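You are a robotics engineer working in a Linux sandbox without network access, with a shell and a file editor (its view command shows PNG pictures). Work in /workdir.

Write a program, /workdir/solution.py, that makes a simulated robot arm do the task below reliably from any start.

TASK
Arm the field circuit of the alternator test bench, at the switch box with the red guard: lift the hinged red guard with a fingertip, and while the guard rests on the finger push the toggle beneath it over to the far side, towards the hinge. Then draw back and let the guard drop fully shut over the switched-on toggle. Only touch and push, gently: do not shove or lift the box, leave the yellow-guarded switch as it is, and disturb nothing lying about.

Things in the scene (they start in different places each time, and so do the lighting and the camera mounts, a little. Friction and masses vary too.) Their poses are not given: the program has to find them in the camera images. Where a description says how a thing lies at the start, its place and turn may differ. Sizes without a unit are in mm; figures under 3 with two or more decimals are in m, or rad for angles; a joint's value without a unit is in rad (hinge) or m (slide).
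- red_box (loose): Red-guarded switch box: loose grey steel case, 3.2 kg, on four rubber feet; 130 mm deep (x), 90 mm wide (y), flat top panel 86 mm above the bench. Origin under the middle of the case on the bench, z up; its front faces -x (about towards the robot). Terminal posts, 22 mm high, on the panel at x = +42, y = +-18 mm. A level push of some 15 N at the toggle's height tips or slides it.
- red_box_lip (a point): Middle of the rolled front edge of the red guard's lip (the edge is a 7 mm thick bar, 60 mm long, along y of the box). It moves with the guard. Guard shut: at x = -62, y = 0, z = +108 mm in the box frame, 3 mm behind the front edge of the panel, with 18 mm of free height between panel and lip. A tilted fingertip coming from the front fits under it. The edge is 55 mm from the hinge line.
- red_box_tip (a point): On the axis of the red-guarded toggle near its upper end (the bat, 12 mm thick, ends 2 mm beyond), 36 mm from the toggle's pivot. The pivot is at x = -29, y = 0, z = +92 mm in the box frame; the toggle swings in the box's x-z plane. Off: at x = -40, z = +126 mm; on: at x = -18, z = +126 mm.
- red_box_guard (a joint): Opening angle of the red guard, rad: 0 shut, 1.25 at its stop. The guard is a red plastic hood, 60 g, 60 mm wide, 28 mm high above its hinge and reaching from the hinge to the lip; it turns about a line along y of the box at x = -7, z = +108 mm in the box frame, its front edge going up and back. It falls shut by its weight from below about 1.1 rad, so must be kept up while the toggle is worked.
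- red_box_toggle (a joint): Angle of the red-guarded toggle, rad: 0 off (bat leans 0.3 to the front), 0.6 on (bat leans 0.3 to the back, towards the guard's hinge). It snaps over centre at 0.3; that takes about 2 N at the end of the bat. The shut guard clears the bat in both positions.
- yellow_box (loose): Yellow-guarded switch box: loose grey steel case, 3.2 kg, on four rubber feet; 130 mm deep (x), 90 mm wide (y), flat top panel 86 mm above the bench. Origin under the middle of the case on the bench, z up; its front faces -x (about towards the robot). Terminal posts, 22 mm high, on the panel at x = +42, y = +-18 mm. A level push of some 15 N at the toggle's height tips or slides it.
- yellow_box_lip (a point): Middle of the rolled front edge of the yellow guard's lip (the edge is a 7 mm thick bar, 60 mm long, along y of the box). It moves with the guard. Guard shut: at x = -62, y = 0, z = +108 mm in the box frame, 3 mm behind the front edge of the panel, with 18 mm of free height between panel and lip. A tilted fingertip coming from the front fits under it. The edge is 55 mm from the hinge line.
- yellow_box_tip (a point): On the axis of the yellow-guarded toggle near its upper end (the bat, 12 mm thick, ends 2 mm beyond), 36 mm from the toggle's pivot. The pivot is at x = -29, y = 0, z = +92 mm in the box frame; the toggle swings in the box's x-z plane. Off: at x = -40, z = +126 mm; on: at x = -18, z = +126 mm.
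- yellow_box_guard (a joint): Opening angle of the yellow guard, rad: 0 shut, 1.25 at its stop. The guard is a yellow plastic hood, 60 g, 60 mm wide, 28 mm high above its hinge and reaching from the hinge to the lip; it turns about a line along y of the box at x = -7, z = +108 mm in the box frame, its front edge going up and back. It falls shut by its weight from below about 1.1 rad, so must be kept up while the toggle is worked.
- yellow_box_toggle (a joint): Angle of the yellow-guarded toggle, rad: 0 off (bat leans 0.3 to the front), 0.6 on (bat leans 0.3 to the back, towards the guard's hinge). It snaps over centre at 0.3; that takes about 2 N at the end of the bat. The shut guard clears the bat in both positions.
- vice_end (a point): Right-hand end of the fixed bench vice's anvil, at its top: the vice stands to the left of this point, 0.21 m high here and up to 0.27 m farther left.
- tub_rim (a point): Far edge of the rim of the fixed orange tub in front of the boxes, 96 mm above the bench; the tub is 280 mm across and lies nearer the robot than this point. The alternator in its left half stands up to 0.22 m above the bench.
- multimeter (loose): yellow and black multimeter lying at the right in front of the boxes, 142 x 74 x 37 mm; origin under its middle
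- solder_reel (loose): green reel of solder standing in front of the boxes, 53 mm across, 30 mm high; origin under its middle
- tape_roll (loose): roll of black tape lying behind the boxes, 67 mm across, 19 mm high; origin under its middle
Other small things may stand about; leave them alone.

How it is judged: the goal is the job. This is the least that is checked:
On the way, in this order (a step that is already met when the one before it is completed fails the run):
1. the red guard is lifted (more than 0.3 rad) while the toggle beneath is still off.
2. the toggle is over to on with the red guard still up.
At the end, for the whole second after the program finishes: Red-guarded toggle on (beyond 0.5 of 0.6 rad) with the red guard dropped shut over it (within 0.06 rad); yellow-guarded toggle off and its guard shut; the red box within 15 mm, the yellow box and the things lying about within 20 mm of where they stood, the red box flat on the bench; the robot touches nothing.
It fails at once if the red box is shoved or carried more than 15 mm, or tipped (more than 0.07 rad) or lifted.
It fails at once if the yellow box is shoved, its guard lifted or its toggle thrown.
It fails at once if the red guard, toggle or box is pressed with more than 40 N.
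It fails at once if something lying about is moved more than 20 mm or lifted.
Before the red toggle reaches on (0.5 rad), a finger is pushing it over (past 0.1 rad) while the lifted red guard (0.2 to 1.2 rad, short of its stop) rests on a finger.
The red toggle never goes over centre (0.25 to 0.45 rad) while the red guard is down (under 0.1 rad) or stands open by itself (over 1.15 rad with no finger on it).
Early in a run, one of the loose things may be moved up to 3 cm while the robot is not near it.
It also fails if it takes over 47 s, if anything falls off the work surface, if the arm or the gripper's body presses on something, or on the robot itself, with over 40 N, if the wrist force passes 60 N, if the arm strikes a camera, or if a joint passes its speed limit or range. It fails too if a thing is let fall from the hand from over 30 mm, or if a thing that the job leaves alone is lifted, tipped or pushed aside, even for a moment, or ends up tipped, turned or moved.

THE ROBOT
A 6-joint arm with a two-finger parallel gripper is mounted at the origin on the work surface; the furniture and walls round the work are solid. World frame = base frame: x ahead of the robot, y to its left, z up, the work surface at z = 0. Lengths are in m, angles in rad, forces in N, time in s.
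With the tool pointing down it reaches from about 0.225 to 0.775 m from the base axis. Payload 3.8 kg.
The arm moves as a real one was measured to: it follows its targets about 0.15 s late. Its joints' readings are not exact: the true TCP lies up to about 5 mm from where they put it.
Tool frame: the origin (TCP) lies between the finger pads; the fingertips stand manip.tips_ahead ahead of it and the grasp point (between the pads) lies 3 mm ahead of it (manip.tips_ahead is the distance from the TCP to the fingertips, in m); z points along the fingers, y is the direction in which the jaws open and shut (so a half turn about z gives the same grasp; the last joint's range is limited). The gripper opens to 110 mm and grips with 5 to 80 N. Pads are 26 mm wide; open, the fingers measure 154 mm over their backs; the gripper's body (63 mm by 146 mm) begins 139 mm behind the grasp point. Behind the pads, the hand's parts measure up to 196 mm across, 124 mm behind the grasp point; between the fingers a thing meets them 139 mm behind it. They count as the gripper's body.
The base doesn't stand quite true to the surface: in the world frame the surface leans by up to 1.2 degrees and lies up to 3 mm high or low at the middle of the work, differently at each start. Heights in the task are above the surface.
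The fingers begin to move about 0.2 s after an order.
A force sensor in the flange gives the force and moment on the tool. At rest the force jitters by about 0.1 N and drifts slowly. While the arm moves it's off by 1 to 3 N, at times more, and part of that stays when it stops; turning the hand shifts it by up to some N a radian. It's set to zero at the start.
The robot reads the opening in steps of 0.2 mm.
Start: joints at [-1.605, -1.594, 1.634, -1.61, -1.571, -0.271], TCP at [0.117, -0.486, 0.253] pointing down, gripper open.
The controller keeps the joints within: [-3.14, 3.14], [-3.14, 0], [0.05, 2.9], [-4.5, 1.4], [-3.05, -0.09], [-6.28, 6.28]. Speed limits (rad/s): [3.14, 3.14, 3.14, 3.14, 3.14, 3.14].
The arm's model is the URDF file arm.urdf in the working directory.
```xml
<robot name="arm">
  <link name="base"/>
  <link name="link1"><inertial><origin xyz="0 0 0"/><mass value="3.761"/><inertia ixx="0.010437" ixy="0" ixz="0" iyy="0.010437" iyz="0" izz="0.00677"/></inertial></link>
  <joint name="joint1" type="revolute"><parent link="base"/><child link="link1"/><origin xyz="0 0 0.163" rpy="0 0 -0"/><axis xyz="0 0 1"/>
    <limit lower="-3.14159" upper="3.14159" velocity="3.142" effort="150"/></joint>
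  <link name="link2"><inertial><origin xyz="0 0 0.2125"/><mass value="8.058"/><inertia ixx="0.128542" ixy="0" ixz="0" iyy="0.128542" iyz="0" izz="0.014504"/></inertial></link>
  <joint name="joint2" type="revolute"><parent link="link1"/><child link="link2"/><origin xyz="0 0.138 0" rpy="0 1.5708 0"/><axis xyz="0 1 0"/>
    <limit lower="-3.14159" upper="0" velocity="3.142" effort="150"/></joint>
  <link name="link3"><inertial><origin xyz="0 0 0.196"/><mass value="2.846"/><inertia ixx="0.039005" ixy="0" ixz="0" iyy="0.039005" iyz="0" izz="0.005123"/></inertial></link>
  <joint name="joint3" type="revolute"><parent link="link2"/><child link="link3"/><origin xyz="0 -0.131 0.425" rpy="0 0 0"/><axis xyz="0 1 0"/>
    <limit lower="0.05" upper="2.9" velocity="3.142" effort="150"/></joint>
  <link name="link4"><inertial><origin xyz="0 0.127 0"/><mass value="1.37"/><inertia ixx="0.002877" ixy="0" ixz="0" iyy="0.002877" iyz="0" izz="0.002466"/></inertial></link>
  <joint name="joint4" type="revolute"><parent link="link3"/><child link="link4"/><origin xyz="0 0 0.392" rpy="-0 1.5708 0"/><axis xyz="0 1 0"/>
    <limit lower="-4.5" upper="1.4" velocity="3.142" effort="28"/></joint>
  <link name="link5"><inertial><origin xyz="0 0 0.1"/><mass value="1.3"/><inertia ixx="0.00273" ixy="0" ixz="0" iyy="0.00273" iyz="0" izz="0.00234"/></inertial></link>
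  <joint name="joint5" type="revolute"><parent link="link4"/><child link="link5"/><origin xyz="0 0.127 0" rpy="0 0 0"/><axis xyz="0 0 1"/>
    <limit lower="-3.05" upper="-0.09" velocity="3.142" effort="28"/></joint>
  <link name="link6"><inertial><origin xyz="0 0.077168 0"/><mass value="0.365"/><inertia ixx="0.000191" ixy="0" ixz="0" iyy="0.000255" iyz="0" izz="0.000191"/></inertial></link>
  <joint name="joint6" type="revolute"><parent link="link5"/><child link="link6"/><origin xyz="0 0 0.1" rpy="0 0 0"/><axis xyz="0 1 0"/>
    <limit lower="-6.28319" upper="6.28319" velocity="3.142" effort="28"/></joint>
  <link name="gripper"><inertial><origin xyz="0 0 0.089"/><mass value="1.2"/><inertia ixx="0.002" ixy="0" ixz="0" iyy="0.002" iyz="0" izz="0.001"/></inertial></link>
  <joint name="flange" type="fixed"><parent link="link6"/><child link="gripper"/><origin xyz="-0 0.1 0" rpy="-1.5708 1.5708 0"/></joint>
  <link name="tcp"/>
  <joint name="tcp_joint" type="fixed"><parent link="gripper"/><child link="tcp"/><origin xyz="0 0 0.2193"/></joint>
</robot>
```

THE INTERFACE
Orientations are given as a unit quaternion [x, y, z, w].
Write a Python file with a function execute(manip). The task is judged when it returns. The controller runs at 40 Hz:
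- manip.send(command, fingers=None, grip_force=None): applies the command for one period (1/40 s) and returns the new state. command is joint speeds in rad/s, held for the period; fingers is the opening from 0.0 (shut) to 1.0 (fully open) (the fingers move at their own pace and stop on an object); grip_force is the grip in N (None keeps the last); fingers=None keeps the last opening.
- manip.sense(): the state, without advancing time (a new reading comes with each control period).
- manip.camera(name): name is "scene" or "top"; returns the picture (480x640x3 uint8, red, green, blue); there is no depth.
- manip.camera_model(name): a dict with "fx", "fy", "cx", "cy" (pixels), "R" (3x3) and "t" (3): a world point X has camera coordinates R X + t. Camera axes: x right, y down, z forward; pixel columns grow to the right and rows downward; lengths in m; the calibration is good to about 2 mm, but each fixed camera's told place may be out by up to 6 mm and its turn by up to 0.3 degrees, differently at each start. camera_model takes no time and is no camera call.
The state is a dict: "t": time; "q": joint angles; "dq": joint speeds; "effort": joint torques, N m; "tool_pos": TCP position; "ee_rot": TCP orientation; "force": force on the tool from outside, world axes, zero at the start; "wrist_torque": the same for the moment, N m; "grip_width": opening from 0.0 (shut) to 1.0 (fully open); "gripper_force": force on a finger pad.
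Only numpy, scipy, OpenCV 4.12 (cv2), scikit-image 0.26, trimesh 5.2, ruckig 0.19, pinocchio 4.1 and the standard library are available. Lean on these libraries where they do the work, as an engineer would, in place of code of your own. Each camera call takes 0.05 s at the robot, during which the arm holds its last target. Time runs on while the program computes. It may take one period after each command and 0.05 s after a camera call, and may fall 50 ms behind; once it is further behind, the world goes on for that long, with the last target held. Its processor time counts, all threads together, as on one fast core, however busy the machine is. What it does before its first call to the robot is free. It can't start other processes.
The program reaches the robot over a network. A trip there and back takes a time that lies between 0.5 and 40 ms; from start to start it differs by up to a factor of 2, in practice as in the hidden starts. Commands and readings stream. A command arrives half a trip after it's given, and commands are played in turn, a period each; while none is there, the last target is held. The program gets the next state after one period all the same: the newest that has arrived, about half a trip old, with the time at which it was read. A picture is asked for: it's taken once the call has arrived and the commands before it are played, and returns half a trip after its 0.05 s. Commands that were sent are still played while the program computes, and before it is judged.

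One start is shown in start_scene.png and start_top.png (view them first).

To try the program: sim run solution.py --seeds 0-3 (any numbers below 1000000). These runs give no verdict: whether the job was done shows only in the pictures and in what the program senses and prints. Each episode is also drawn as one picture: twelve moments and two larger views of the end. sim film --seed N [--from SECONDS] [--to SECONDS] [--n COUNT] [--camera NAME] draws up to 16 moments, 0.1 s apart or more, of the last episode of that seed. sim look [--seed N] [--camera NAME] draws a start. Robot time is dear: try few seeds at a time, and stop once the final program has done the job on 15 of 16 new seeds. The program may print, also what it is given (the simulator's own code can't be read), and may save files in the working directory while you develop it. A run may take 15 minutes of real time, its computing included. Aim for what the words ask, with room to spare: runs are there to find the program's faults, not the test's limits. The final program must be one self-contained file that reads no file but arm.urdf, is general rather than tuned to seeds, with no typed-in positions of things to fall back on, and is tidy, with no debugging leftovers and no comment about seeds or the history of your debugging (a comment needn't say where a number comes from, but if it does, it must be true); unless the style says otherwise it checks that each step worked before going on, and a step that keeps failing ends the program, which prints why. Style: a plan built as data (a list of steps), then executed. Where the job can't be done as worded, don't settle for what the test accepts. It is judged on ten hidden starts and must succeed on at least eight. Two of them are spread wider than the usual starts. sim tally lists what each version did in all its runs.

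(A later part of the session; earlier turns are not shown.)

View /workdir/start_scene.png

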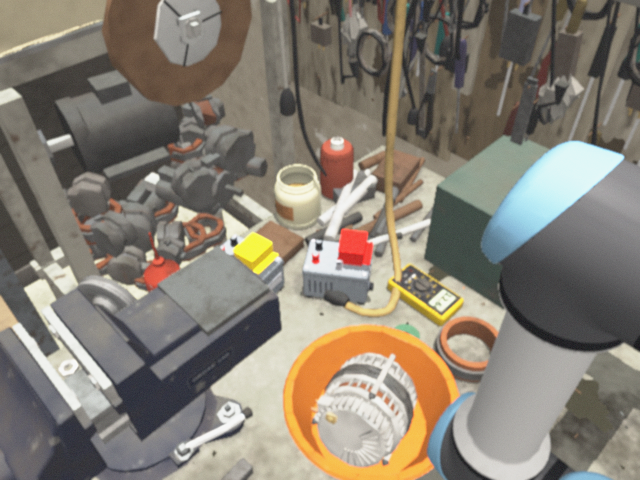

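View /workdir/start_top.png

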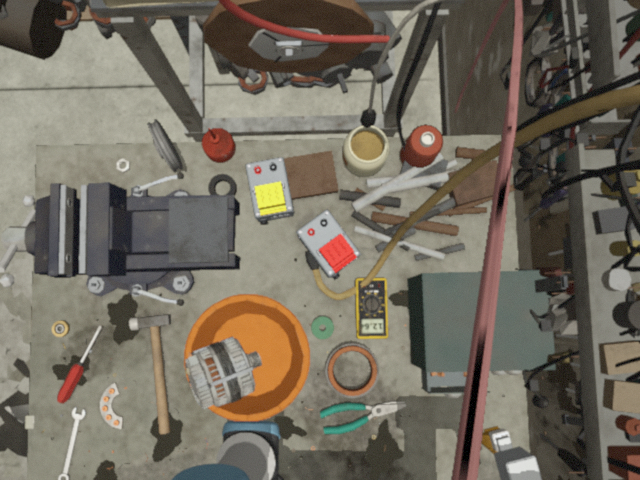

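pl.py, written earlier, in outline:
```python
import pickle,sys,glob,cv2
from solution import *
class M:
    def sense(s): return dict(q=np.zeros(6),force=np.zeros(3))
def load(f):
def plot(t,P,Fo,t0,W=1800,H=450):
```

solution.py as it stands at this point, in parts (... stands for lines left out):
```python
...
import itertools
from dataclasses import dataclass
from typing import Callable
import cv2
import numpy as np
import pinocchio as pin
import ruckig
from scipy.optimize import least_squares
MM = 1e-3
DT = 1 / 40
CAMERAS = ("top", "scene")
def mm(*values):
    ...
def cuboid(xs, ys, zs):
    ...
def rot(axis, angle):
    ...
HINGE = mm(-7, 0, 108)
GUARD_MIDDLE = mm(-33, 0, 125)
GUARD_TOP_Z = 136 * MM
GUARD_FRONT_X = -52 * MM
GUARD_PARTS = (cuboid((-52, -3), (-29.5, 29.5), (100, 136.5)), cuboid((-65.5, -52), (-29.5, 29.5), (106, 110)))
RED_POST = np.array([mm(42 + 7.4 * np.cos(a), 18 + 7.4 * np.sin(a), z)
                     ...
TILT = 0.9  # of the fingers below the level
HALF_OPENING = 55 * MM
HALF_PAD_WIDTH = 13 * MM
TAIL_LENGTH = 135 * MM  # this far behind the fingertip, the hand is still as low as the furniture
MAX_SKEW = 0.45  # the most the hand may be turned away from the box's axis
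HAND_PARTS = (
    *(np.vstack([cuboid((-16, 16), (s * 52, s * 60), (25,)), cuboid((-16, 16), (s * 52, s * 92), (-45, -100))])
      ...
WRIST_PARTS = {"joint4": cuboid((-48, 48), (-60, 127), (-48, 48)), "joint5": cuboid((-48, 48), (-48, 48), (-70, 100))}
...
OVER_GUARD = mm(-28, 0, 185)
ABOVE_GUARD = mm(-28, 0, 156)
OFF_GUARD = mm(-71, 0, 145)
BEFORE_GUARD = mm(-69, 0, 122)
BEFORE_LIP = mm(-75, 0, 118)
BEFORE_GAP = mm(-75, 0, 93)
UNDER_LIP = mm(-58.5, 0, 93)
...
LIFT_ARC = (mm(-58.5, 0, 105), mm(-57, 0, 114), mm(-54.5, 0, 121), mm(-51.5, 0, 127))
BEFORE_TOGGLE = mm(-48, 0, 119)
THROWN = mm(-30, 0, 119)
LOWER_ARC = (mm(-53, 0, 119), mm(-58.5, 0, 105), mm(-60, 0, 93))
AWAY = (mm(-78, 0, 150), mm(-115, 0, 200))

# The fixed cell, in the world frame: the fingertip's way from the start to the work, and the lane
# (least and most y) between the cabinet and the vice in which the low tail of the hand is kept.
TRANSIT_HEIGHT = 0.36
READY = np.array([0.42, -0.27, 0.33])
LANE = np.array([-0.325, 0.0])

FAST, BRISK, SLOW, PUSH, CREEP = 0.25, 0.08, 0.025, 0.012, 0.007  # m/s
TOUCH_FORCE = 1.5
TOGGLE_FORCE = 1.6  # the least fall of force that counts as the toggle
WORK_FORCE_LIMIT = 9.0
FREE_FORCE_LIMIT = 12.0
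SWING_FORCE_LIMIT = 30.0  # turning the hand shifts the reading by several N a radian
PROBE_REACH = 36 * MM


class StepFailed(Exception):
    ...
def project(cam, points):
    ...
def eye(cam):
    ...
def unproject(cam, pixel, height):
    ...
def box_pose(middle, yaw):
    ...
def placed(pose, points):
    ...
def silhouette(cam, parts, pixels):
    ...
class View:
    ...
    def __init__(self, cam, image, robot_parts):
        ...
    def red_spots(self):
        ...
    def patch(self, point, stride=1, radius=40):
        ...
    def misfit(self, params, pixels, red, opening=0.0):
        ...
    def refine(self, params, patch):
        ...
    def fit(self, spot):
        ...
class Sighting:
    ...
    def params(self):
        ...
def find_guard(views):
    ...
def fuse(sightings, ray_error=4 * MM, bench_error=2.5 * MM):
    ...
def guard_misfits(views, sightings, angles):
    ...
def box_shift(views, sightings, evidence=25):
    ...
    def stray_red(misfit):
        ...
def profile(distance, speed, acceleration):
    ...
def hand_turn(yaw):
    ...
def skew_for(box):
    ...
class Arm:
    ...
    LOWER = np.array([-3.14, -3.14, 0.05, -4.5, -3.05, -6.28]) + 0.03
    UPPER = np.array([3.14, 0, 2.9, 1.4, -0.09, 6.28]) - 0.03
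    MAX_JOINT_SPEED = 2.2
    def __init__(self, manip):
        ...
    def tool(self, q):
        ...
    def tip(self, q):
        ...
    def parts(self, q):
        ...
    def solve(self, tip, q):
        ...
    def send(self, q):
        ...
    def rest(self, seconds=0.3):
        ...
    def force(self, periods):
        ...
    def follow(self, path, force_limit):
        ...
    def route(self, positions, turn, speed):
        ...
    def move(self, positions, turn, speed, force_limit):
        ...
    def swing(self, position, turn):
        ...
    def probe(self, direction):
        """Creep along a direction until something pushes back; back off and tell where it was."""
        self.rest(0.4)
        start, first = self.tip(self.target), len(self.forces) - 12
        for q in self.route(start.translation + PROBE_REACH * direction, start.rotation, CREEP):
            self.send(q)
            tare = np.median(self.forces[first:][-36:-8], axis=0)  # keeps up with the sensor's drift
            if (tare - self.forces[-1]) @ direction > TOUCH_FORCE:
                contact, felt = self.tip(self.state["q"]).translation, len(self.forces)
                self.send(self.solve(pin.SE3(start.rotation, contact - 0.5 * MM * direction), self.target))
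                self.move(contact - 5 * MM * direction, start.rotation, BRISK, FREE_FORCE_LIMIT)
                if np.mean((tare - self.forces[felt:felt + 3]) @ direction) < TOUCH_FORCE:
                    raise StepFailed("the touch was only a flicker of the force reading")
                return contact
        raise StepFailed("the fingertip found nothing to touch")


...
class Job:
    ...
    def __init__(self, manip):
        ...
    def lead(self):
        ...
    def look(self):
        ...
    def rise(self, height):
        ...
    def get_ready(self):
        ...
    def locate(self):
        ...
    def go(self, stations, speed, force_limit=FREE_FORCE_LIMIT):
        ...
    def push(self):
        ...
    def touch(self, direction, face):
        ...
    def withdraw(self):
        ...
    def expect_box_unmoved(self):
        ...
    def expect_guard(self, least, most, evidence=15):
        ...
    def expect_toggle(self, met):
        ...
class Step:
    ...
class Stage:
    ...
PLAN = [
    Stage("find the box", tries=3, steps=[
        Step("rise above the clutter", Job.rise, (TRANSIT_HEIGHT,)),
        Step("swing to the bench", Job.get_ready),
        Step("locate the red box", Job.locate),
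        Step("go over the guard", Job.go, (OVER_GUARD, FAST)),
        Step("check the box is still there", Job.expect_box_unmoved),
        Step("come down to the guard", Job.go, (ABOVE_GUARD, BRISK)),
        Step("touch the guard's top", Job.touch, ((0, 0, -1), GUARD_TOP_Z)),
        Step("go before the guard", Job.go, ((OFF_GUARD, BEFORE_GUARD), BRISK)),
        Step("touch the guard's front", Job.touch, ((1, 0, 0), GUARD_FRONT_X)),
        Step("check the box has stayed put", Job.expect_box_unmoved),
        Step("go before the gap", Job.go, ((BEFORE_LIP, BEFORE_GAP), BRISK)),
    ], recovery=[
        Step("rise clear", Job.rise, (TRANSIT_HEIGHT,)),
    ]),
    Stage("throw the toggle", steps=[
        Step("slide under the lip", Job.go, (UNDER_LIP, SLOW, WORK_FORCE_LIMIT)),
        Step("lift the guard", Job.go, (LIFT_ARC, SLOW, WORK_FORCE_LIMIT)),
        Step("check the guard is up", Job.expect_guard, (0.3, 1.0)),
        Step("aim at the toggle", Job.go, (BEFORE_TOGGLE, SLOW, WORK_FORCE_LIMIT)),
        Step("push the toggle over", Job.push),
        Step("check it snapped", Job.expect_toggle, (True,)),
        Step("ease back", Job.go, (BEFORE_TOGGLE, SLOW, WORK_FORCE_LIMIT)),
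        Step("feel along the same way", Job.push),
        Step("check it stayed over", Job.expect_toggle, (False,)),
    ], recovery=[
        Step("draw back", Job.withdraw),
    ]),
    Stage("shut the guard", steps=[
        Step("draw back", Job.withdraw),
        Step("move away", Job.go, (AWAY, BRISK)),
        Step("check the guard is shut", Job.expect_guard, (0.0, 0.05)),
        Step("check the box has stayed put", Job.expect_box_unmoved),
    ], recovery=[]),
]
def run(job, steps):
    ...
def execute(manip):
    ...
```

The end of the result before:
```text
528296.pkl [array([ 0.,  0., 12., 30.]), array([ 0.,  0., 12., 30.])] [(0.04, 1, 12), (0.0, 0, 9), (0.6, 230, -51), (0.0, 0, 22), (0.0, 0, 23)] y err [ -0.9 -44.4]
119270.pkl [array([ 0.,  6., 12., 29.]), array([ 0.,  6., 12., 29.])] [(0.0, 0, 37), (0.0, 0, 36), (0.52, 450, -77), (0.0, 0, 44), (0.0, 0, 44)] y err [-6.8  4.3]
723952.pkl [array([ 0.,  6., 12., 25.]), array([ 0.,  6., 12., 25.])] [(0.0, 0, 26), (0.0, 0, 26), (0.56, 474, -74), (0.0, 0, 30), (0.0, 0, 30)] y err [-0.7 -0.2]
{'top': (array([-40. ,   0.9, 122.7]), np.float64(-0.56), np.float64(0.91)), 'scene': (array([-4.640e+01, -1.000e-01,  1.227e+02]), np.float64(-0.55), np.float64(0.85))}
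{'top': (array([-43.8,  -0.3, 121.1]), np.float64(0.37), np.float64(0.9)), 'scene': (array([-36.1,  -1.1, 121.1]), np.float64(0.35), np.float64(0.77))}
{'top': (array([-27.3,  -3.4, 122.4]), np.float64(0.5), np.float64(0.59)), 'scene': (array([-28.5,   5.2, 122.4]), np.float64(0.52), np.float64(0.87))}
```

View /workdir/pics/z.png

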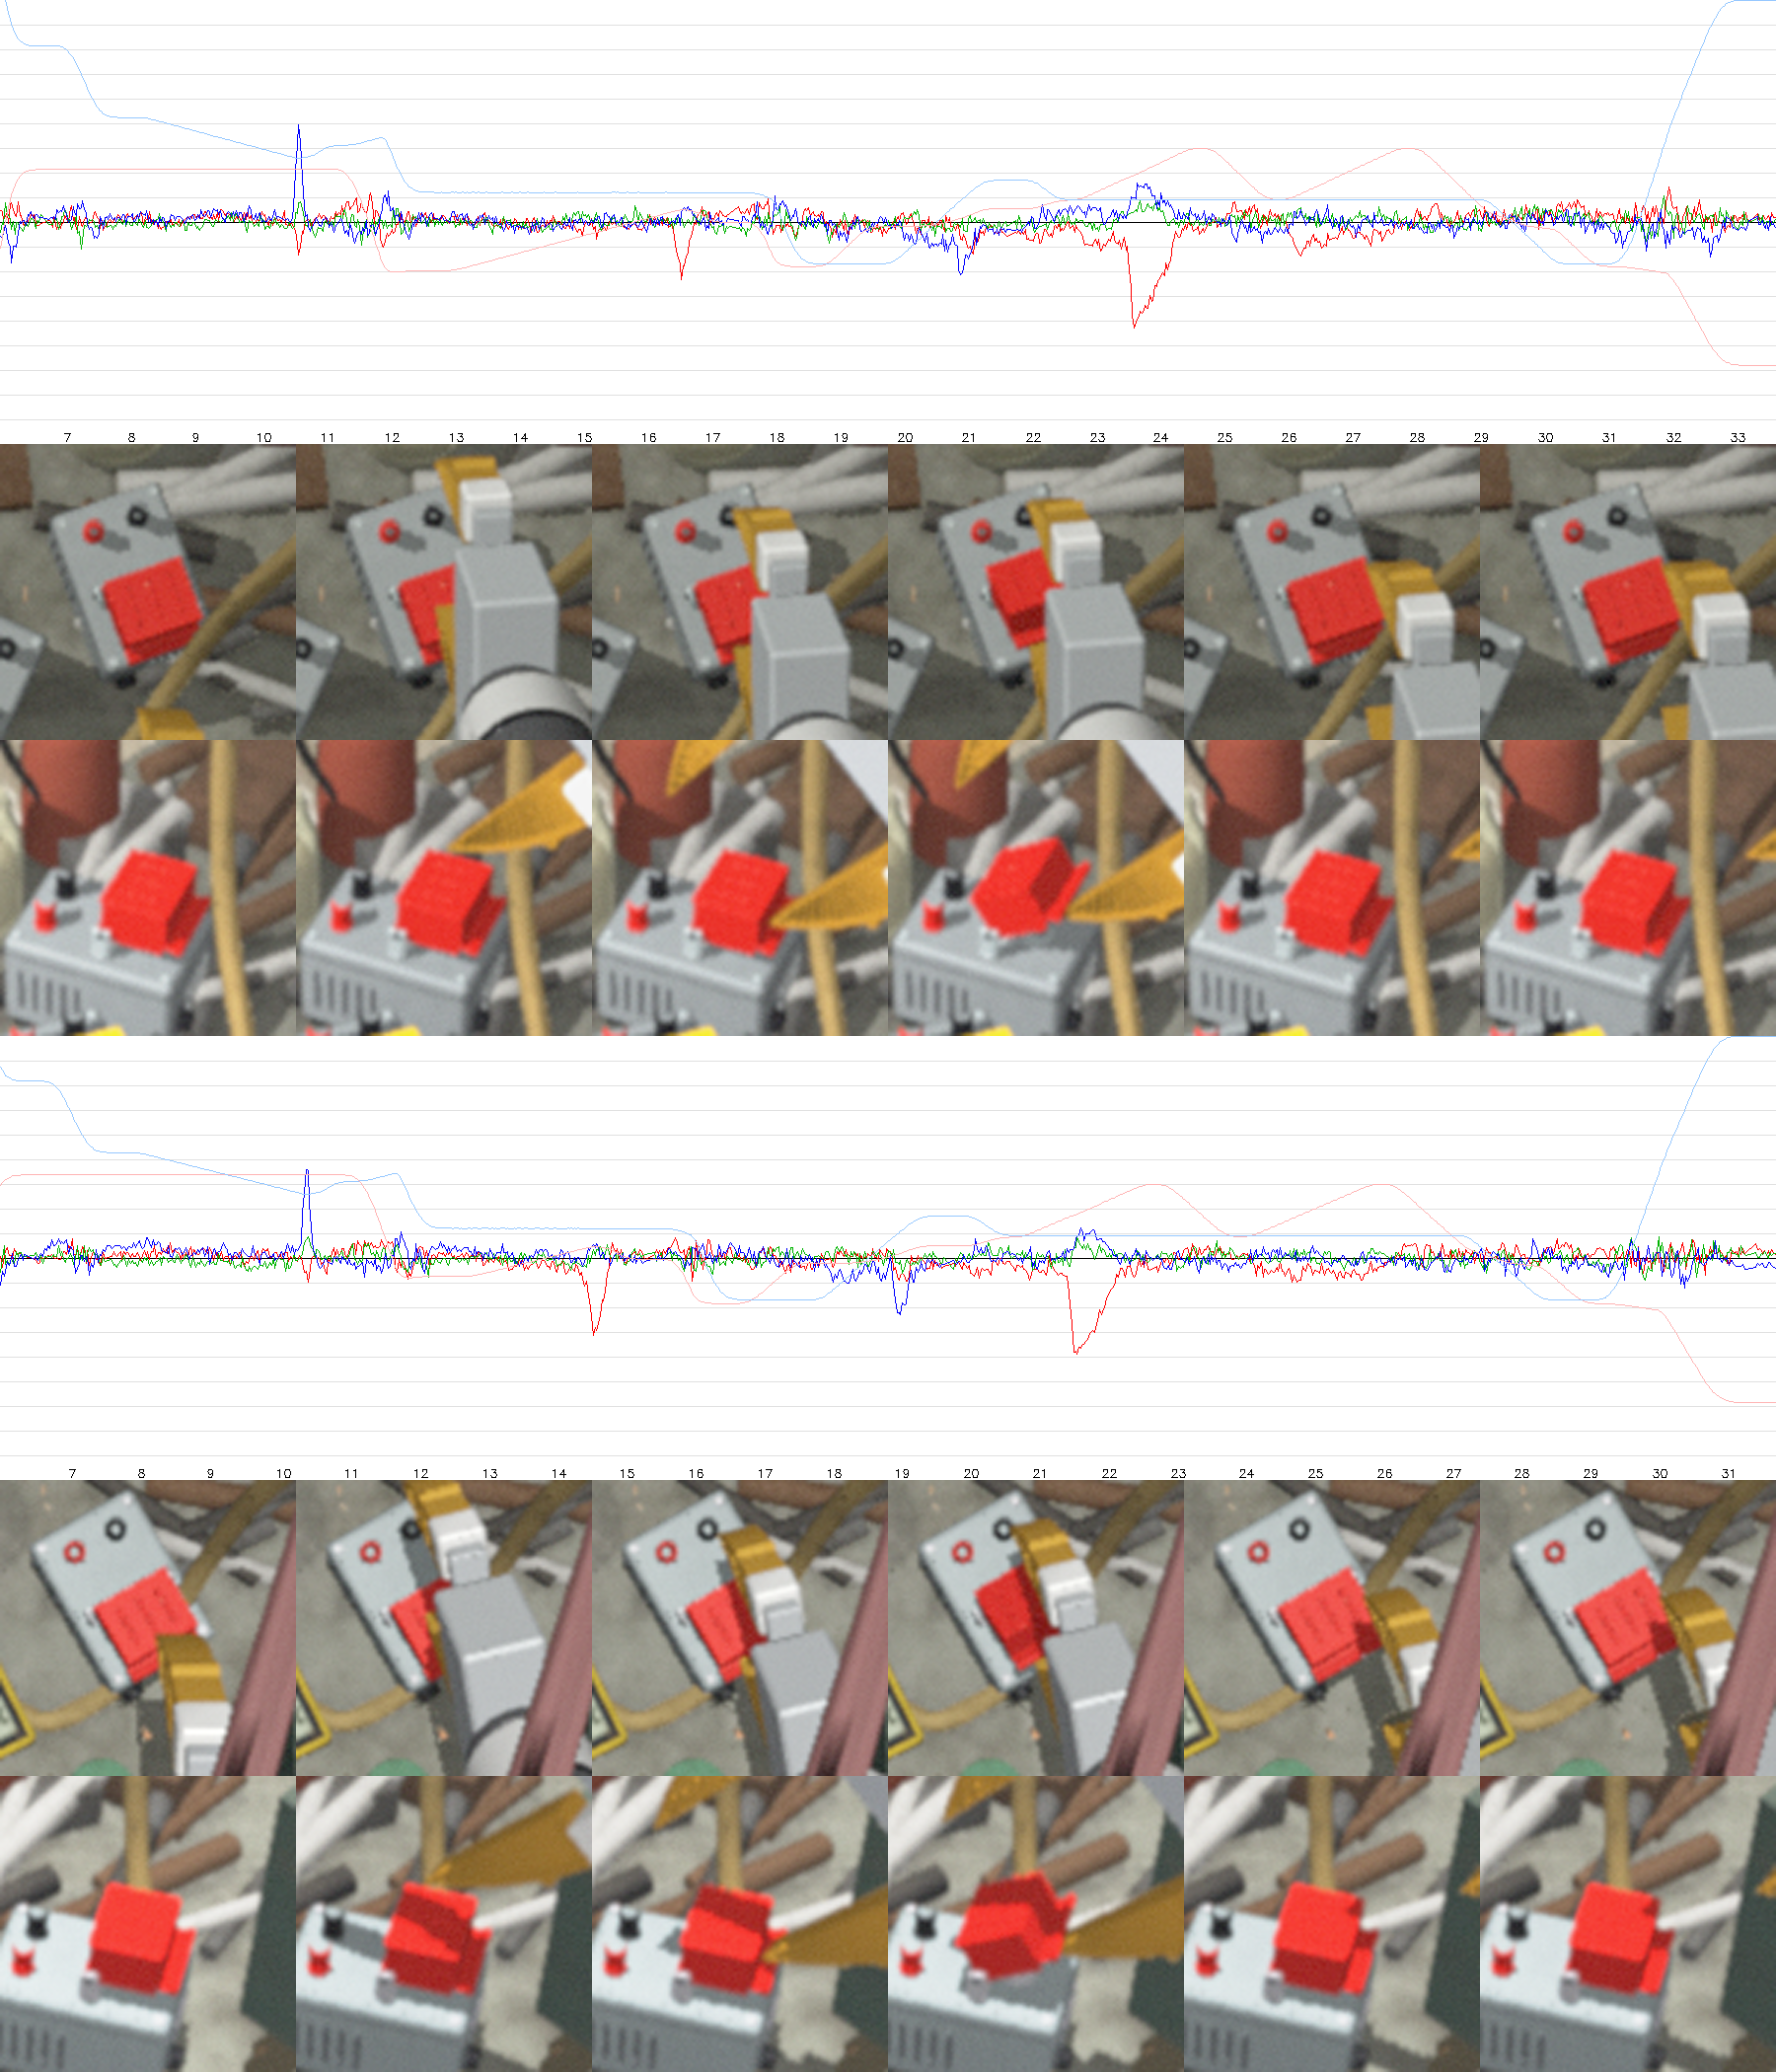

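```bash
cd /workdir; python3 - <<'E'
from pl import *
t,P,Fo,pics,cams,B,log=load(sorted(glob.glob('data/r*'))[-1])
q0=np.array([-1.605, -1.594, 1.634, -1.61, -1.571, -0.271])
for c in ((.69,-.33),(.48,-.15),(.5,-.3)): print(c,[project(cams[n],np.r_[c,.125]).round() for n in CAMERAS])
for R,yaw in (((.42,-.27,.33),0),((.36,-.27,.33),0),((.36,-.27,.33),-.4),((.35,-.22,.33),-.3)):
    q=a.solve(pin.SE3(hand_turn(yaw),np.array(R)),q0); T=a.tool(q); el=a.data.oMi[3].translation; sh=a.data.oMi[2]; e2=sh.act(np.array([0,0,.425])); 
    d=(cams['scene']['R']@e2+cams['scene']['t'])[2]
    print(R,yaw,q.round(2),'elbow px',project(cams['scene'],e2).round(),'r',round(547*.075/d),'dist cam',np.linalg.norm(e2-eye(cams['scene'])).round(2),'upper tip',project(cams['top'],T.act(mm(0,-55,22))).round())
E
```

```text
(0.69, -0.33) [array([401., 211.]), array([345., 177.])]
(0.48, -0.15) [array([321., 308.]), array([359., 277.])]
(0.5, -0.3) [array([390., 298.]), array([404., 230.])]
(0.42, -0.27, 0.33) 0 [-1.19 -1.91  1.81 -1.75 -0.95 -2.67] elbow px [519. 506.] r 130 dist cam 0.37 upper tip [388. 288.]
(0.36, -0.27, 0.33) 0 [-1.37 -2.01  1.84 -1.55 -0.92 -2.89] elbow px [457. 513.] r 125 dist cam 0.37 upper tip [389. 323.]
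(0.36, -0.27, 0.33) -0.4 [-1.27 -2.12  1.96 -1.89 -1.08 -2.32] elbow px [449. 632.] r 134 dist cam 0.38 upper tip [408. 327.]
(0.35, -0.22, 0.33) -0.3 [-1.29 -2.22  1.99 -1.75 -1.02 -2.44] elbow px [410. 697.] r 134 dist cam 0.4 upper tip [374. 332.]
```

```bash
cd /workdir; sed -i 's/READY = np.array(\[0.42, -0.27, 0.33\])/READY = np.array([0.35, -0.27, 0.33])/; s/LANE = np.array(\[-0.325, 0.0\])/LANE = np.array([-0.325, -0.015])/; s/TOGGLE_FORCE = 1.6/TOGGLE_FORCE = 2.0/; s/self.forces\[felt:felt + 3\]) @ direction) < TOUCH_FORCE:/self.forces[felt:felt + 3]) @ direction) < 0.7 * TOUCH_FORCE:/' solution.py; sed -n '258,$p' solution.py; sim run solution.py --seeds 2000-2007
```

```text

# ------------------------------------------------------------------------------------------- arm

def profile(distance, speed, acceleration):
    """A jerk-limited move from rest to rest, as the share of the way done after each period."""
    wish = ruckig.InputParameter(1)
    wish.current_position, wish.target_position = [0.0], [distance]
    wish.max_velocity, wish.max_acceleration, wish.max_jerk = [speed], [acceleration], [8 * acceleration]
    path = ruckig.Trajectory(1)
    ruckig.Ruckig(1).calculate(wish, path)
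    times = np.minimum(np.arange(1, np.ceil(path.duration / DT) + 1) * DT, path.duration)
    return [path.at_time(t)[0][0] / distance for t in times]


def hand_turn(yaw):
    """Tool orientation facing along a heading, tilted down, with the working finger underneath."""
    return rot("z", yaw) @ rot("y", np.pi / 2 + TILT) @ rot("z", -np.pi / 2)


def skew_for(box):
    """The least turn of the hand away from the box's axis that keeps its tail in the lane."""
    yaw = pin.log3(box.rotation)[2]
    most, least = np.arcsin(np.clip((box.act(BEFORE_GAP)[1] - LANE) / TAIL_LENGTH, -1, 1))
    return np.clip(np.clip(yaw, least, most) - yaw, -MAX_SKEW, MAX_SKEW)


class Arm:
    """Moves the tip of the working finger, watching the wrist force."""
    LOWER = np.array([-3.14, -3.14, 0.05, -4.5, -3.05, -6.28]) + 0.03
    UPPER = np.array([3.14, 0, 2.9, 1.4, -0.09, 6.28]) - 0.03
    MAX_JOINT_SPEED = 2.2

    def __init__(self, manip):
        self.manip = manip
        self.model = pin.buildModelFromUrdf("arm.urdf")
        self.data = self.model.createData()
        self.tcp = self.model.getFrameId("tcp")
        self.tip_in_tool = pin.SE3(np.eye(3), np.array([0, HALF_OPENING, manip.tips_ahead]))
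        self.state = manip.sense()
        self.target = np.array(self.state["q"])
        self.forces = [np.array(self.state["force"])]

    def tool(self, q):
        pin.framesForwardKinematics(self.model, self.data, np.asarray(q))
        return self.data.oMf[self.tcp].copy()

    def tip(self, q):
        return self.tool(q) * self.tip_in_tool

    def parts(self, q):
        """The hand and the wrist as convex parts in the world frame."""
        tool = self.tool(q)
        wrist = [placed(self.data.oMi[self.model.getJointId(joint)], part) for joint, part in WRIST_PARTS.items()]
        return wrist + [placed(tool, part) for part in HAND_PARTS]

    def solve(self, tip, q):
        """Joint angles, near q, that put the fingertip at a pose."""
        goal = tip * self.tip_in_tool.inverse()
        for _ in range(100):
            error = pin.log6(self.tool(q).actInv(goal)).vector
            if np.linalg.norm(error) < 1e-6:
                if np.all(q > self.LOWER) and np.all(q < self.UPPER):
                    return q
                break
            jacobian = pin.computeFrameJacobian(self.model, self.data, q, self.tcp, pin.LOCAL)
            change = np.linalg.solve(jacobian.T @ jacobian + 1e-6 * np.eye(6), jacobian.T @ error)
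            q = q + change * min(1, 0.3 / np.abs(change).max())
        raise StepFailed(f"the fingertip cannot reach {np.round(tip.translation, 3)}")

    def send(self, q):
        """Head for joint angles for one period."""
        speed = (q - self.target) / DT
        speed /= max(1, np.abs(speed).max() / self.MAX_JOINT_SPEED)
        self.state = self.manip.send(speed, fingers=1.0)
        self.target = self.target + speed * DT
        self.forces.append(np.array(self.state["force"]))

    def rest(self, seconds=0.3):
        for _ in range(round(seconds / DT)):
            self.send(self.target)

    def force(self, periods):
        return np.mean(self.forces[-periods:], axis=0)

    def follow(self, path, force_limit):
        """Play joint angles; if the force passes the limit, return to before the contact and fail.

        Returns the forces on the way."""
        tare = self.force(4)
        for done, q in enumerate(path):
            self.send(q)
            push = np.linalg.norm(self.force(2) - tare)
            if push > force_limit:
                for back in path[max(done - 16, 0):done][::-1]:
                    self.send(back)
                self.rest()
                raise StepFailed(f"the hand met {push:.0f} N")
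        return np.array(self.forces[-len(path):]) - tare

    def route(self, positions, turn, speed):
        """Joint angles, a period apart, that take the fingertip through positions and to a turn."""
        start = self.tip(self.target)
        corners = np.vstack([start.translation, positions])
        marks = np.r_[0, np.cumsum(np.linalg.norm(np.diff(corners, axis=0), axis=1))]
        twist = pin.log3(start.rotation.T @ turn)
        length = max(marks[-1], 0.25 * np.linalg.norm(twist), 1e-5)
        path = [self.target]
        for s in profile(length, speed, max(2.5 * speed, 0.1)):
            position = np.array([np.interp(s * marks[-1], marks, column) for column in corners.T])
            path.append(self.solve(pin.SE3(start.rotation @ pin.exp3(s * twist), position), path[-1]))
        return path[1:]

    def move(self, positions, turn, speed, force_limit):
        return self.follow(self.route(positions, turn, speed), force_limit)

    def swing(self, position, turn):
        """Move in joint space, for the long way through free air."""
        goal = self.solve(pin.SE3(turn, position), self.target)
        way = goal - self.target
        shares = profile(max(np.abs(way).max(), 1e-5), 1.0, 2.0)
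        self.follow([self.target + s * way for s in shares], SWING_FORCE_LIMIT)

    def probe(self, direction):
        """Creep along a direction until something pushes back; back off and tell where it was."""
        self.rest(0.4)
        start, first = self.tip(self.target), len(self.forces) - 12
        for q in self.route(start.translation + PROBE_REACH * direction, start.rotation, CREEP):
            self.send(q)
            tare = np.median(self.forces[first:][-36:-8], axis=0)  # keeps up with the sensor's drift
            if (tare - self.forces[-1]) @ direction > TOUCH_FORCE:
                contact, felt = self.tip(self.state["q"]).translation, len(self.forces)
                self.send(self.solve(pin.SE3(start.rotation, contact - 0.5 * MM * direction), self.target))
                self.move(contact - 5 * MM * direction, start.rotation, BRISK, FREE_FORCE_LIMIT)
                if np.mean((tare - self.forces[felt:felt + 3]) @ direction) < 0.7 * TOUCH_FORCE:
                    raise StepFailed("the touch was only a flicker of the force reading")
                return contact
        raise StepFailed("the fingertip found nothing to touch")


# ------------------------------------------------------------------------------------------- job

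class Job:
    """The actions the plan is made of, and what they have learnt about the box."""

    def __init__(self, manip):
        self.manip = manip
        self.arm = Arm(manip)
        self.sightings = {}
        self.box = None
        self.skew = 0.0
        self.felt = None  # the forces during the last move

    @property
    def lead(self):
        """How far the leading corner of a skewed fingertip is ahead of its middle, in the box frame."""
        return np.array([HALF_PAD_WIDTH * abs(np.sin(self.skew)), 0, 0])

    def look(self):
        self.arm.rest()
        robot_parts = self.arm.parts(self.arm.state["q"])
        images = {name: self.manip.camera(name) for name in CAMERAS}
        return {name: View(self.manip.camera_model(name), images[name], robot_parts) for name in CAMERAS}

    def rise(self, height):
        tip = self.arm.tip(self.arm.target)
        position = np.r_[tip.translation[:2], max(tip.translation[2], height)]
        self.arm.move(position, tip.rotation, FAST, FREE_FORCE_LIMIT)

    def get_ready(self):
        self.arm.swing(READY, hand_turn(0))

    def locate(self):
        self.sightings = find_guard(self.look())
        self.box = fuse(list(self.sightings.values()))
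        self.skew = skew_for(self.box)
        return (f"at {np.round(self.box.translation, 3)}, turned {pin.log3(self.box.rotation)[2]:.2f} rad, "
                f"hand skewed {self.skew:.2f} rad")

    def go(self, stations, speed, force_limit=FREE_FORCE_LIMIT):
        """Take the fingertip through one or more stations of the box frame."""
        self.felt = self.arm.move(placed(self.box, np.array(stations) - self.lead),
                                  self.box.rotation @ hand_turn(self.skew), speed, force_limit)

    def push(self):
        """Take the middle of the fingertip, which is what meets the toggle, past the toggle's centre."""
        self.go(THROWN + self.lead, PUSH, WORK_FORCE_LIMIT)

    def touch(self, direction, face):
        """Touch the face that lies across a direction of the box frame, and shift the box pose to match."""
        direction = np.array(direction, float)
        contact = self.box.actInv(self.arm.probe(self.box.rotation @ direction)) + self.lead
        error = np.abs(direction) * (contact - face)
        self.box.translation = self.box.act(error)
        return f"box corrected by {error.sum() / MM:+.1f} mm"

    def withdraw(self):
        """Let the guard down on the finger from wherever it is, and draw out from under the lip."""
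        tip = self.box.actInv(self.arm.tip(self.arm.target).translation) + self.lead
        ahead = [station for station in LOWER_ARC if station[0] < tip[0] and station[2] < tip[2] + MM]
        self.go((*ahead, BEFORE_GAP), SLOW, WORK_FORCE_LIMIT)

    def expect_box_unmoved(self):
        shift = box_shift(self.look(), self.sightings)
        if shift > 4 * MM:
            raise StepFailed(f"the box has moved by {shift / MM:.0f} mm")

    def expect_guard(self, least, most, evidence=15):
        """Fail if the pictures clearly show the guard outside a range of angles."""
        angles = np.arange(0, 1.26, 0.04)
        misfits = guard_misfits(self.look(), self.sightings, angles)
        report = f"guard seen at {angles[misfits.argmin()]:.2f} rad"
        if misfits[(angles >= least) & (angles <= most)].min() > misfits.min() + evidence:
            raise StepFailed(report)
        return report

    def expect_toggle(self, met):
        """Check whether the last move met the toggle: a resistance that then fell away."""
        resistance = np.convolve(-self.felt @ self.box.rotation[:, 0], np.ones(6) / 6, "valid")
        snap = np.max(np.maximum.accumulate(resistance) - resistance)
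        if (snap > TOGGLE_FORCE) != met:
            raise StepFailed("no snap of the toggle was felt" if met else "the toggle did not stay over")
        return f"force fell by {snap:.1f} N"


# ------------------------------------------------------------------------------------------ plan

@dataclass
class Step:
    name: str
    action: Callable
    args: tuple = ()


@dataclass
class Stage:
    """Steps that are tried again as a whole, after the recovery steps, if one of them fails."""
    name: str
    steps: list
    recovery: list
    tries: int = 2


PLAN = [
    Stage("find the box", tries=3, steps=[
        Step("rise above the clutter", Job.rise, (TRANSIT_HEIGHT,)),
        Step("swing to the bench", Job.get_ready),
        Step("locate the red box", Job.locate),
        Step("go over the guard", Job.go, (OVER_GUARD, FAST)),
        Step("check the box is still there", Job.expect_box_unmoved),
        Step("come down to the guard", Job.go, (ABOVE_GUARD, BRISK)),
        Step("touch the guard's top", Job.touch, ((0, 0, -1), GUARD_TOP_Z)),
        Step("go before the guard", Job.go, ((OFF_GUARD, BEFORE_GUARD), BRISK)),
        Step("touch the guard's front", Job.touch, ((1, 0, 0), GUARD_FRONT_X)),
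        Step("check the box has stayed put", Job.expect_box_unmoved),
        Step("go before the gap", Job.go, ((BEFORE_LIP, BEFORE_GAP), BRISK)),
    ], recovery=[
        Step("rise clear", Job.rise, (TRANSIT_HEIGHT,)),
    ]),
    Stage("throw the toggle", steps=[
        Step("slide under the lip", Job.go, (UNDER_LIP, SLOW, WORK_FORCE_LIMIT)),
        Step("lift the guard", Job.go, (LIFT_ARC, SLOW, WORK_FORCE_LIMIT)),
        Step("check the guard is up", Job.expect_guard, (0.3, 1.0)),
        Step("aim at the toggle", Job.go, (BEFORE_TOGGLE, SLOW, WORK_FORCE_LIMIT)),
        Step("push the toggle over", Job.push),
        Step("check it snapped", Job.expect_toggle, (True,)),
        Step("ease back", Job.go, (BEFORE_TOGGLE, SLOW, WORK_FORCE_LIMIT)),
        Step("feel along the same way", Job.push),
        Step("check it stayed over", Job.expect_toggle, (False,)),
    ], recovery=[
        Step("draw back", Job.withdraw),
    ]),
    Stage("shut the guard", steps=[
        Step("draw back", Job.withdraw),
        Step("move away", Job.go, (AWAY, BRISK)),
        Step("check the guard is shut", Job.expect_guard, (0.0, 0.05)),
        Step("check the box has stayed put", Job.expect_box_unmoved),
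    ], recovery=[]),
]


def run(job, steps):
    """Carry out steps in turn; True if all of them worked."""
    for step in steps:
        try:
            note = step.action(job, *step.args)
        except StepFailed as failure:
            print(f"{job.arm.state['t']:5.1f} s  {step.name} FAILED: {failure}")
            return False
        if note:
            print(f"{job.arm.state['t']:5.1f} s  {step.name}: {note}")
    return True


def execute(manip):
    job = Job(manip)
    for stage in PLAN:
        tries_left = stage.tries
        while not run(job, stage.steps):
            tries_left -= 1
            if not run(job, stage.recovery) or tries_left == 0:
                print(f"Giving up: could not {stage.name}.")
                return
    print("Done: toggle on, guard shut.")
seed 2000: ran (33.23 s, 0.28 s of it while the program computed)
  peaks (forces smoothed over 0.04 s; joint_speed as a share of its limit): {'wrist_N': 3.87, 'joint_speed': 0.32}
  printed:
      4.7 s  locate the red box: at [ 0.638 -0.249  0.001], turned 0.42 rad, hand skewed -0.08 rad
     11.1 s  touch the guard's top: box corrected by +7.2 mm
     15.7 s  touch the guard's front: box corrected by -2.2 mm
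     20.3 s  check the guard is up: guard seen at 0.52 rad
     23.0 s  check it snapped: force fell by 3.9 N
     26.0 s  check it stayed over: force fell by 0.5 N
     31.4 s  check the guard is shut: guard seen at 0.00 rad
    Done: toggle on, guard shut.
seed 2001: ran (33.86 s, 0.34 s of it while the program computed)
  peaks (forces smoothed over 0.04 s; joint_speed as a share of its limit): {'wrist_N': 3.87, 'joint_speed': 0.32}
  printed:
      4.7 s  locate the red box: at [ 0.598 -0.33   0.   ], turned -0.02 rad, hand skewed -0.00 rad
     11.3 s  touch the guard's top: box corrected by +4.8 mm
     16.6 s  touch the guard's front: box corrected by +2.2 mm
     21.2 s  check the guard is up: guard seen at 0.52 rad
     23.9 s  check it snapped: force fell by 3.5 N
     26.7 s  check it stayed over: force fell by 0.6 N
     32.0 s  check the guard is shut: guard seen at 0.00 rad
    Done: toggle on, guard shut.
seed 2002: ran (33.94 s, 0.19 s of it while the program computed)
  peaks (forces smoothed over 0.04 s; joint_speed as a share of its limit): {'wrist_N': 3.83, 'joint_speed': 0.32}
  printed:
      4.7 s  locate the red box: at [ 0.651 -0.181  0.001], turned -0.06 rad, hand skewed 0.00 rad
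     11.4 s  touch the guard's top: box corrected by +4.4 mm
     16.7 s  touch the guard's front: box corrected by +2.1 mm
     21.3 s  check the guard is up: guard seen at 0.56 rad
     23.9 s  check it snapped: force fell by 3.5 N
     26.8 s  check it stayed over: force fell by 0.5 N
     32.1 s  check the guard is shut: guard seen at 0.00 rad
    Done: toggle on, guard shut.
seed 2003: ran (34.94 s, 0.28 s of it while the program computed)
  peaks (forces smoothed over 0.04 s; joint_speed as a share of its limit): {'wrist_N': 4.05, 'joint_speed': 0.32}
  printed:
      4.7 s  locate the red box: at [ 0.666 -0.227 -0.   ], turned 0.37 rad, hand skewed 0.00 rad
     11.8 s  touch the guard's top: box corrected by +2.4 mm
     17.7 s  touch the guard's front: box corrected by +6.3 mm
     22.3 s  check the guard is up: guard seen at 0.52 rad
     24.9 s  check it snapped: force fell by 3.7 N
     27.8 s  check it stayed over: force fell by 0.6 N
     33.1 s  check the guard is shut: guard seen at 0.00 rad
    Done: toggle on, guard shut.
seed 2004: ran (34.42 s, 0.24 s of it while the program computed)
  peaks (forces smoothed over 0.04 s; joint_speed as a share of its limit): {'wrist_N': 3.86, 'joint_speed': 0.32}
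  printed:
      4.7 s  locate the red box: at [ 0.627 -0.243  0.001], turned 0.51 rad, hand skewed -0.16 rad
     11.4 s  touch the guard's top: box corrected by +4.4 mm
     16.6 s  touch the guard's front: box corrected by +2.2 mm
     21.3 s  check the guard is up: guard seen at 0.52 rad
     24.1 s  check it snapped: force fell by 3.4 N
     27.2 s  check it stayed over: force fell by 0.5 N
     32.6 s  check the guard is shut: guard seen at 0.00 rad
    Done: toggle on, guard shut.
seed 2005: ran (33.6 s, 0.27 s of it while the program computed)
  peaks (forces smoothed over 0.04 s; joint_speed as a share of its limit): {'wrist_N': 4.18, 'joint_speed': 0.32}
  printed:
      4.7 s  locate the red box: at [ 0.533 -0.148 -0.001], turned 0.45 rad, hand skewed 0.00 rad
     11.6 s  touch the guard's top: box corrected by +2.0 mm
     16.3 s  touch the guard's front: box corrected by -1.1 mm
     21.0 s  check the guard is up: guard seen at 0.52 rad
     23.6 s  check it snapped: force fell by 3.2 N
     26.4 s  check it stayed over: force fell by 0.5 N
     31.8 s  check the guard is shut: guard seen at 0.00 rad
    Done: toggle on, guard shut.
seed 2006: ran (33.92 s, 0.32 s of it while the program computed)
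  peaks (forces smoothed over 0.04 s; joint_speed as a share of its limit): {'wrist_N': 4.33, 'joint_speed': 0.32}
  printed:
      4.7 s  locate the red box: at [ 0.597 -0.066 -0.   ], turned 0.36 rad, hand skewed 0.00 rad
     12.1 s  touch the guard's top: box corrected by +0.9 mm
     16.6 s  touch the guard's front: box corrected by -2.8 mm
     21.3 s  check the guard is up: guard seen at 0.52 rad
     23.9 s  check it snapped: force fell by 3.8 N
     26.8 s  check it stayed over: force fell by 0.3 N
     32.1 s  check the guard is shut: guard seen at 0.00 rad
    Done: toggle on, guard shut.
seed 2007: ran (34.43 s, 0.28 s of it while the program computed)
  peaks (forces smoothed over 0.04 s; joint_speed as a share of its limit): {'wrist_N': 4.05, 'joint_speed': 0.38}
  printed:
      4.7 s  locate the red box: at [ 0.602 -0.32   0.   ], turned -0.33 rad, hand skewed 0.00 rad
     11.7 s  touch the guard's top: box corrected by +2.2 mm
     17.1 s  touch the guard's front: box corrected by +3.8 mm
     21.8 s  check the guard is up: guard seen at 0.56 rad
     24.4 s  check it snapped: force fell by 3.7 N
     27.3 s  check it stayed over: force fell by 0.5 N
     32.6 s  check the guard is shut: guard seen at 0.00 rad
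    Done: toggle on, guard shut.
seed 2000 drawn, picture: /workdir/pics/film_39_2000.png
seed 2001 drawn, picture: /workdir/pics/film_39_2001.png
seed 2002 drawn, picture: /workdir/pics/film_39_2002.png
seed 2003 drawn, picture: /workdir/pics/film_39_2003.png
seed 2004 drawn, picture: /workdir/pics/film_39_2004.png
seed 2005 drawn, picture: /workdir/pics/film_39_2005.png
seed 2006 drawn, picture: /workdir/pics/film_39_2006.png
seed 2007 drawn, picture: /workdir/pics/film_39_2007.png
8 run
```

```bash
cd /workdir; sim run solution.py --seeds 2008-2015 | grep -v drawn; sim tally | tail -1; sim film --seed 2004 --from 18.5 --to 32.5 --n 8 --camera scene; python3 -c "
import cv2,glob,numpy as np
T=[]
for s in range(2000,2016):
    im=cv2.imread(glob.glob(f'pics/film_*_{s}.png')[0]); T.append(np.hstack([im[800:1020,200:420],im[800:1020,820:1060]]))
cv2.imwrite('pics/z.png',np.vstack([np.hstack(T[i:i+4]) for i in range(0,16,4)]))"
```

View /workdir/pics/z.png

```text
seed 2008: ran (34.78 s, 0.28 s of it while the program computed)
  peaks (forces smoothed over 0.04 s; joint_speed as a share of its limit): {'wrist_N': 3.84, 'joint_speed': 0.39}
  printed:
      4.7 s  locate the red box: at [ 0.629 -0.296 -0.001], turned -0.41 rad, hand skewed 0.00 rad
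     11.8 s  touch the guard's top: box corrected by +2.0 mm
     17.5 s  touch the guard's front: box corrected by +5.6 mm
     22.1 s  check the guard is up: guard seen at 0.56 rad
     24.8 s  check it snapped: force fell by 3.3 N
     27.6 s  check it stayed over: force fell by 0.3 N
     32.9 s  check the guard is shut: guard seen at 0.00 rad
    Done: toggle on, guard shut.
seed 2009: ran (35.09 s, 0.47 s of it while the program computed)
  peaks (forces smoothed over 0.04 s; joint_speed as a share of its limit): {'wrist_N': 4.01, 'joint_speed': 0.32}
  printed:
      4.7 s  locate the red box: at [ 0.648 -0.111  0.   ], turned 0.36 rad, hand skewed 0.00 rad
     11.9 s  touch the guard's top: box corrected by +3.5 mm
     17.8 s  touch the guard's front: box corrected by +6.8 mm
     22.5 s  check the guard is up: guard seen at 0.52 rad
     25.1 s  check it snapped: force fell by 3.5 N
     27.9 s  check it stayed over: force fell by 0.2 N
     33.3 s  check the guard is shut: guard seen at 0.00 rad
    Done: toggle on, guard shut.
seed 2010: ran (35.63 s, 0.34 s of it while the program computed)
  peaks (forces smoothed over 0.04 s; joint_speed as a share of its limit): {'wrist_N': 4.0, 'joint_speed': 0.47}
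  printed:
      4.7 s  locate the red box: at [ 0.519 -0.137  0.   ], turned -0.54 rad, hand skewed 0.00 rad
     11.9 s  touch the guard's top: box corrected by +0.2 mm
     18.4 s  touch the guard's front: box corrected by +10.5 mm
     23.0 s  check the guard is up: guard seen at 0.56 rad
     25.6 s  check it snapped: force fell by 3.6 N
     28.5 s  check it stayed over: force fell by 0.8 N
     33.8 s  check the guard is shut: guard seen at 0.00 rad
    Done: toggle on, guard shut.
seed 2011: ran (34.23 s, 0.36 s of it while the program computed)
  peaks (forces smoothed over 0.04 s; joint_speed as a share of its limit): {'wrist_N': 3.64, 'joint_speed': 0.41}
  printed:
      4.7 s  locate the red box: at [ 0.641 -0.293  0.   ], turned -0.52 rad, hand skewed 0.00 rad
     11.8 s  touch the guard's top: box corrected by +2.3 mm
     16.9 s  touch the guard's front: box corrected by +1.4 mm
     21.6 s  check the guard is up: guard seen at 0.60 rad
     24.2 s  check it snapped: force fell by 3.4 N
     27.0 s  check it stayed over: force fell by 0.4 N
     32.3 s  check the guard is shut: guard seen at 0.00 rad
    Done: toggle on, guard shut.
seed 2012: ran (34.03 s, 0.31 s of it while the program computed)
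  peaks (forces smoothed over 0.04 s; joint_speed as a share of its limit): {'wrist_N': 3.86, 'joint_speed': 0.32}
  printed:
      4.7 s  locate the red box: at [ 0.507 -0.163 -0.   ], turned 0.02 rad, hand skewed 0.00 rad
     11.3 s  touch the guard's top: box corrected by +3.2 mm
     16.8 s  touch the guard's front: box corrected by +3.5 mm
     21.4 s  check the guard is up: guard seen at 0.52 rad
     24.0 s  check it snapped: force fell by 3.6 N
     26.9 s  check it stayed over: force fell by 0.4 N
     32.2 s  check the guard is shut: guard seen at 0.00 rad
    Done: toggle on, guard shut.
seed 2013: ran (34.63 s, 0.28 s of it while the program computed)
  peaks (forces smoothed over 0.04 s; joint_speed as a share of its limit): {'wrist_N': 4.28, 'joint_speed': 0.32}
  printed:
      4.7 s  locate the red box: at [ 0.638 -0.267  0.   ], turned 0.63 rad, hand skewed -0.45 rad
     11.3 s  touch the guard's top: box corrected by +5.7 mm
     16.0 s  touch the guard's front: box corrected by -1.5 mm
     20.6 s  check the guard is up: guard seen at 0.56 rad
     23.7 s  check it snapped: force fell by 3.6 N
     27.2 s  check it stayed over: force fell by 0.6 N
     32.8 s  check the guard is shut: guard seen at 0.00 rad
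    Done: toggle on, guard shut.
seed 2014: ran (33.71 s, 0.21 s of it while the program computed)
  peaks (forces smoothed over 0.04 s; joint_speed as a share of its limit): {'wrist_N': 3.86, 'joint_speed': 0.32}
  printed:
      4.7 s  locate the red box: at [ 0.57  -0.076  0.001], turned -0.08 rad, hand skewed 0.00 rad
     11.4 s  touch the guard's top: box corrected by +4.2 mm
     16.5 s  touch the guard's front: box corrected by +0.9 mm
     21.1 s  check the guard is up: guard seen at 0.52 rad
     23.7 s  check it snapped: force fell by 3.6 N
     26.6 s  check it stayed over: force fell by 0.6 N
     31.9 s  check the guard is shut: guard seen at 0.00 rad
    Done: toggle on, guard shut.
seed 2015: ran (33.72 s, 0.2 s of it while the program computed)
  peaks (forces smoothed over 0.04 s; joint_speed as a share of its limit): {'wrist_N': 3.77, 'joint_speed': 0.32}
  printed:
      4.7 s  locate the red box: at [ 0.641 -0.28  -0.   ], turned -0.01 rad, hand skewed 0.00 rad
     11.4 s  touch the guard's top: box corrected by +4.2 mm
     16.5 s  touch the guard's front: box corrected by +0.9 mm
     21.1 s  check the guard is up: guard seen at 0.52 rad
     23.7 s  check it snapped: force fell by 3.8 N
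     26.6 s  check it stayed over: force fell by 0.6 N
     31.9 s  check the guard is shut: guard seen at 0.00 rad
    Done: toggle on, guard shut.
8 run
version 9, solution.py as it stands: 16 runs, on seeds 2000-2015; peak wrist force 4 N, highest fall 0 mm, largest shift of a thing to be left alone 0 mm
picture: /workdir/pics/part_2_2004.png
```

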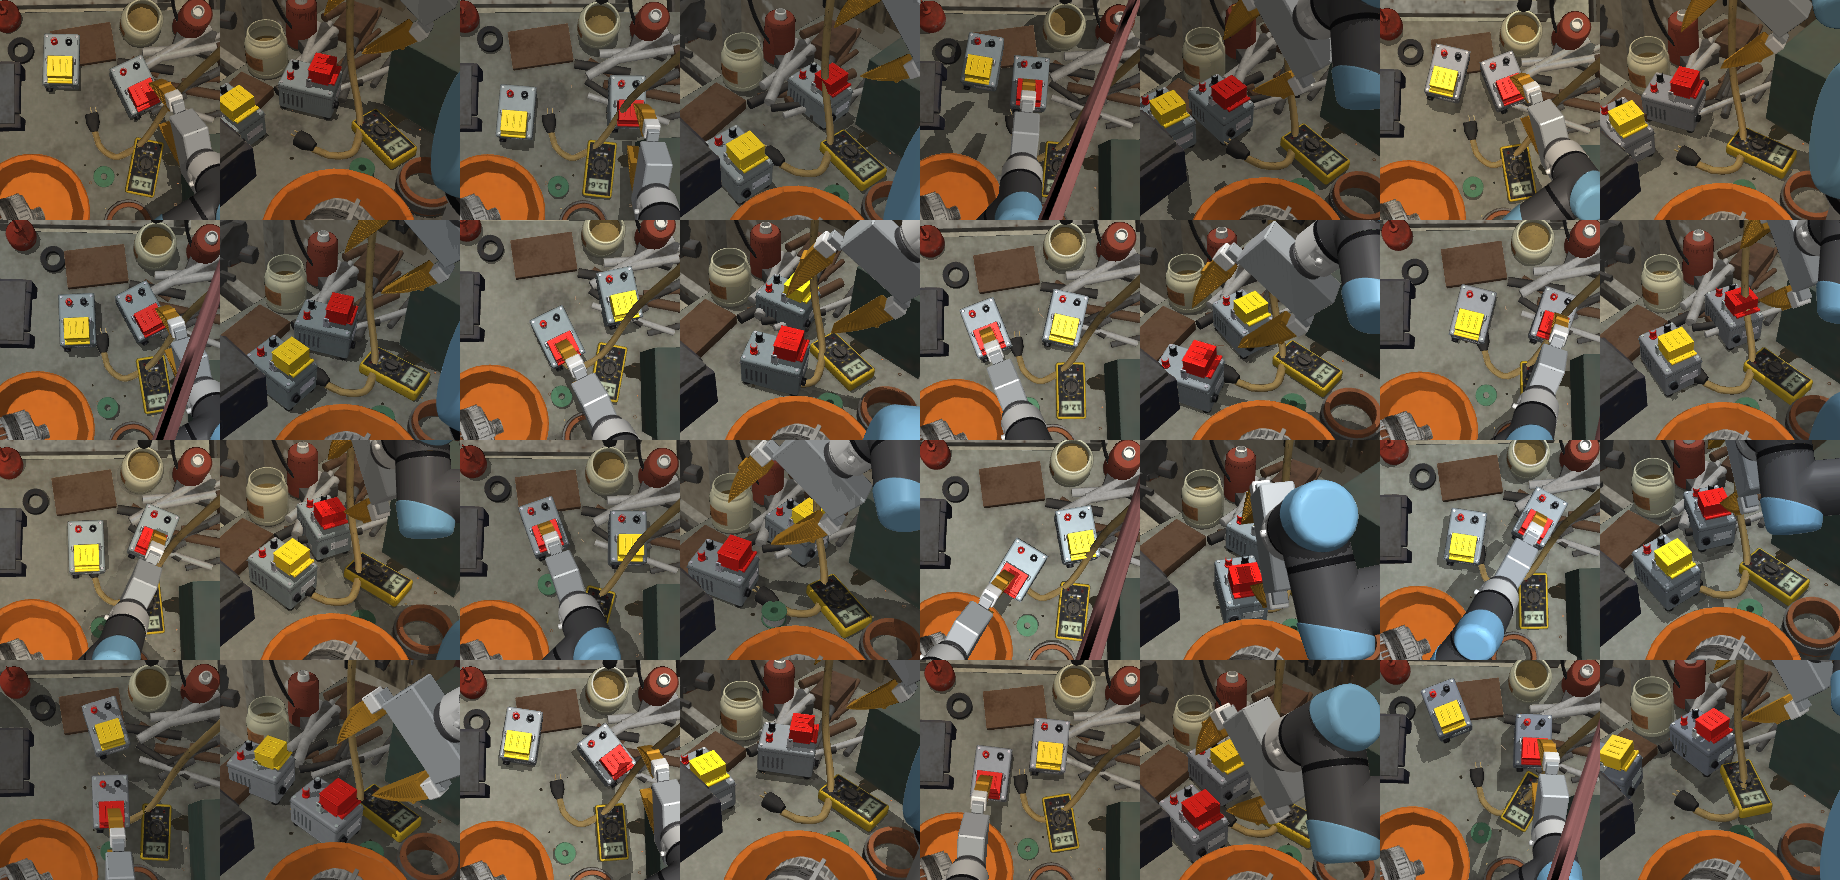

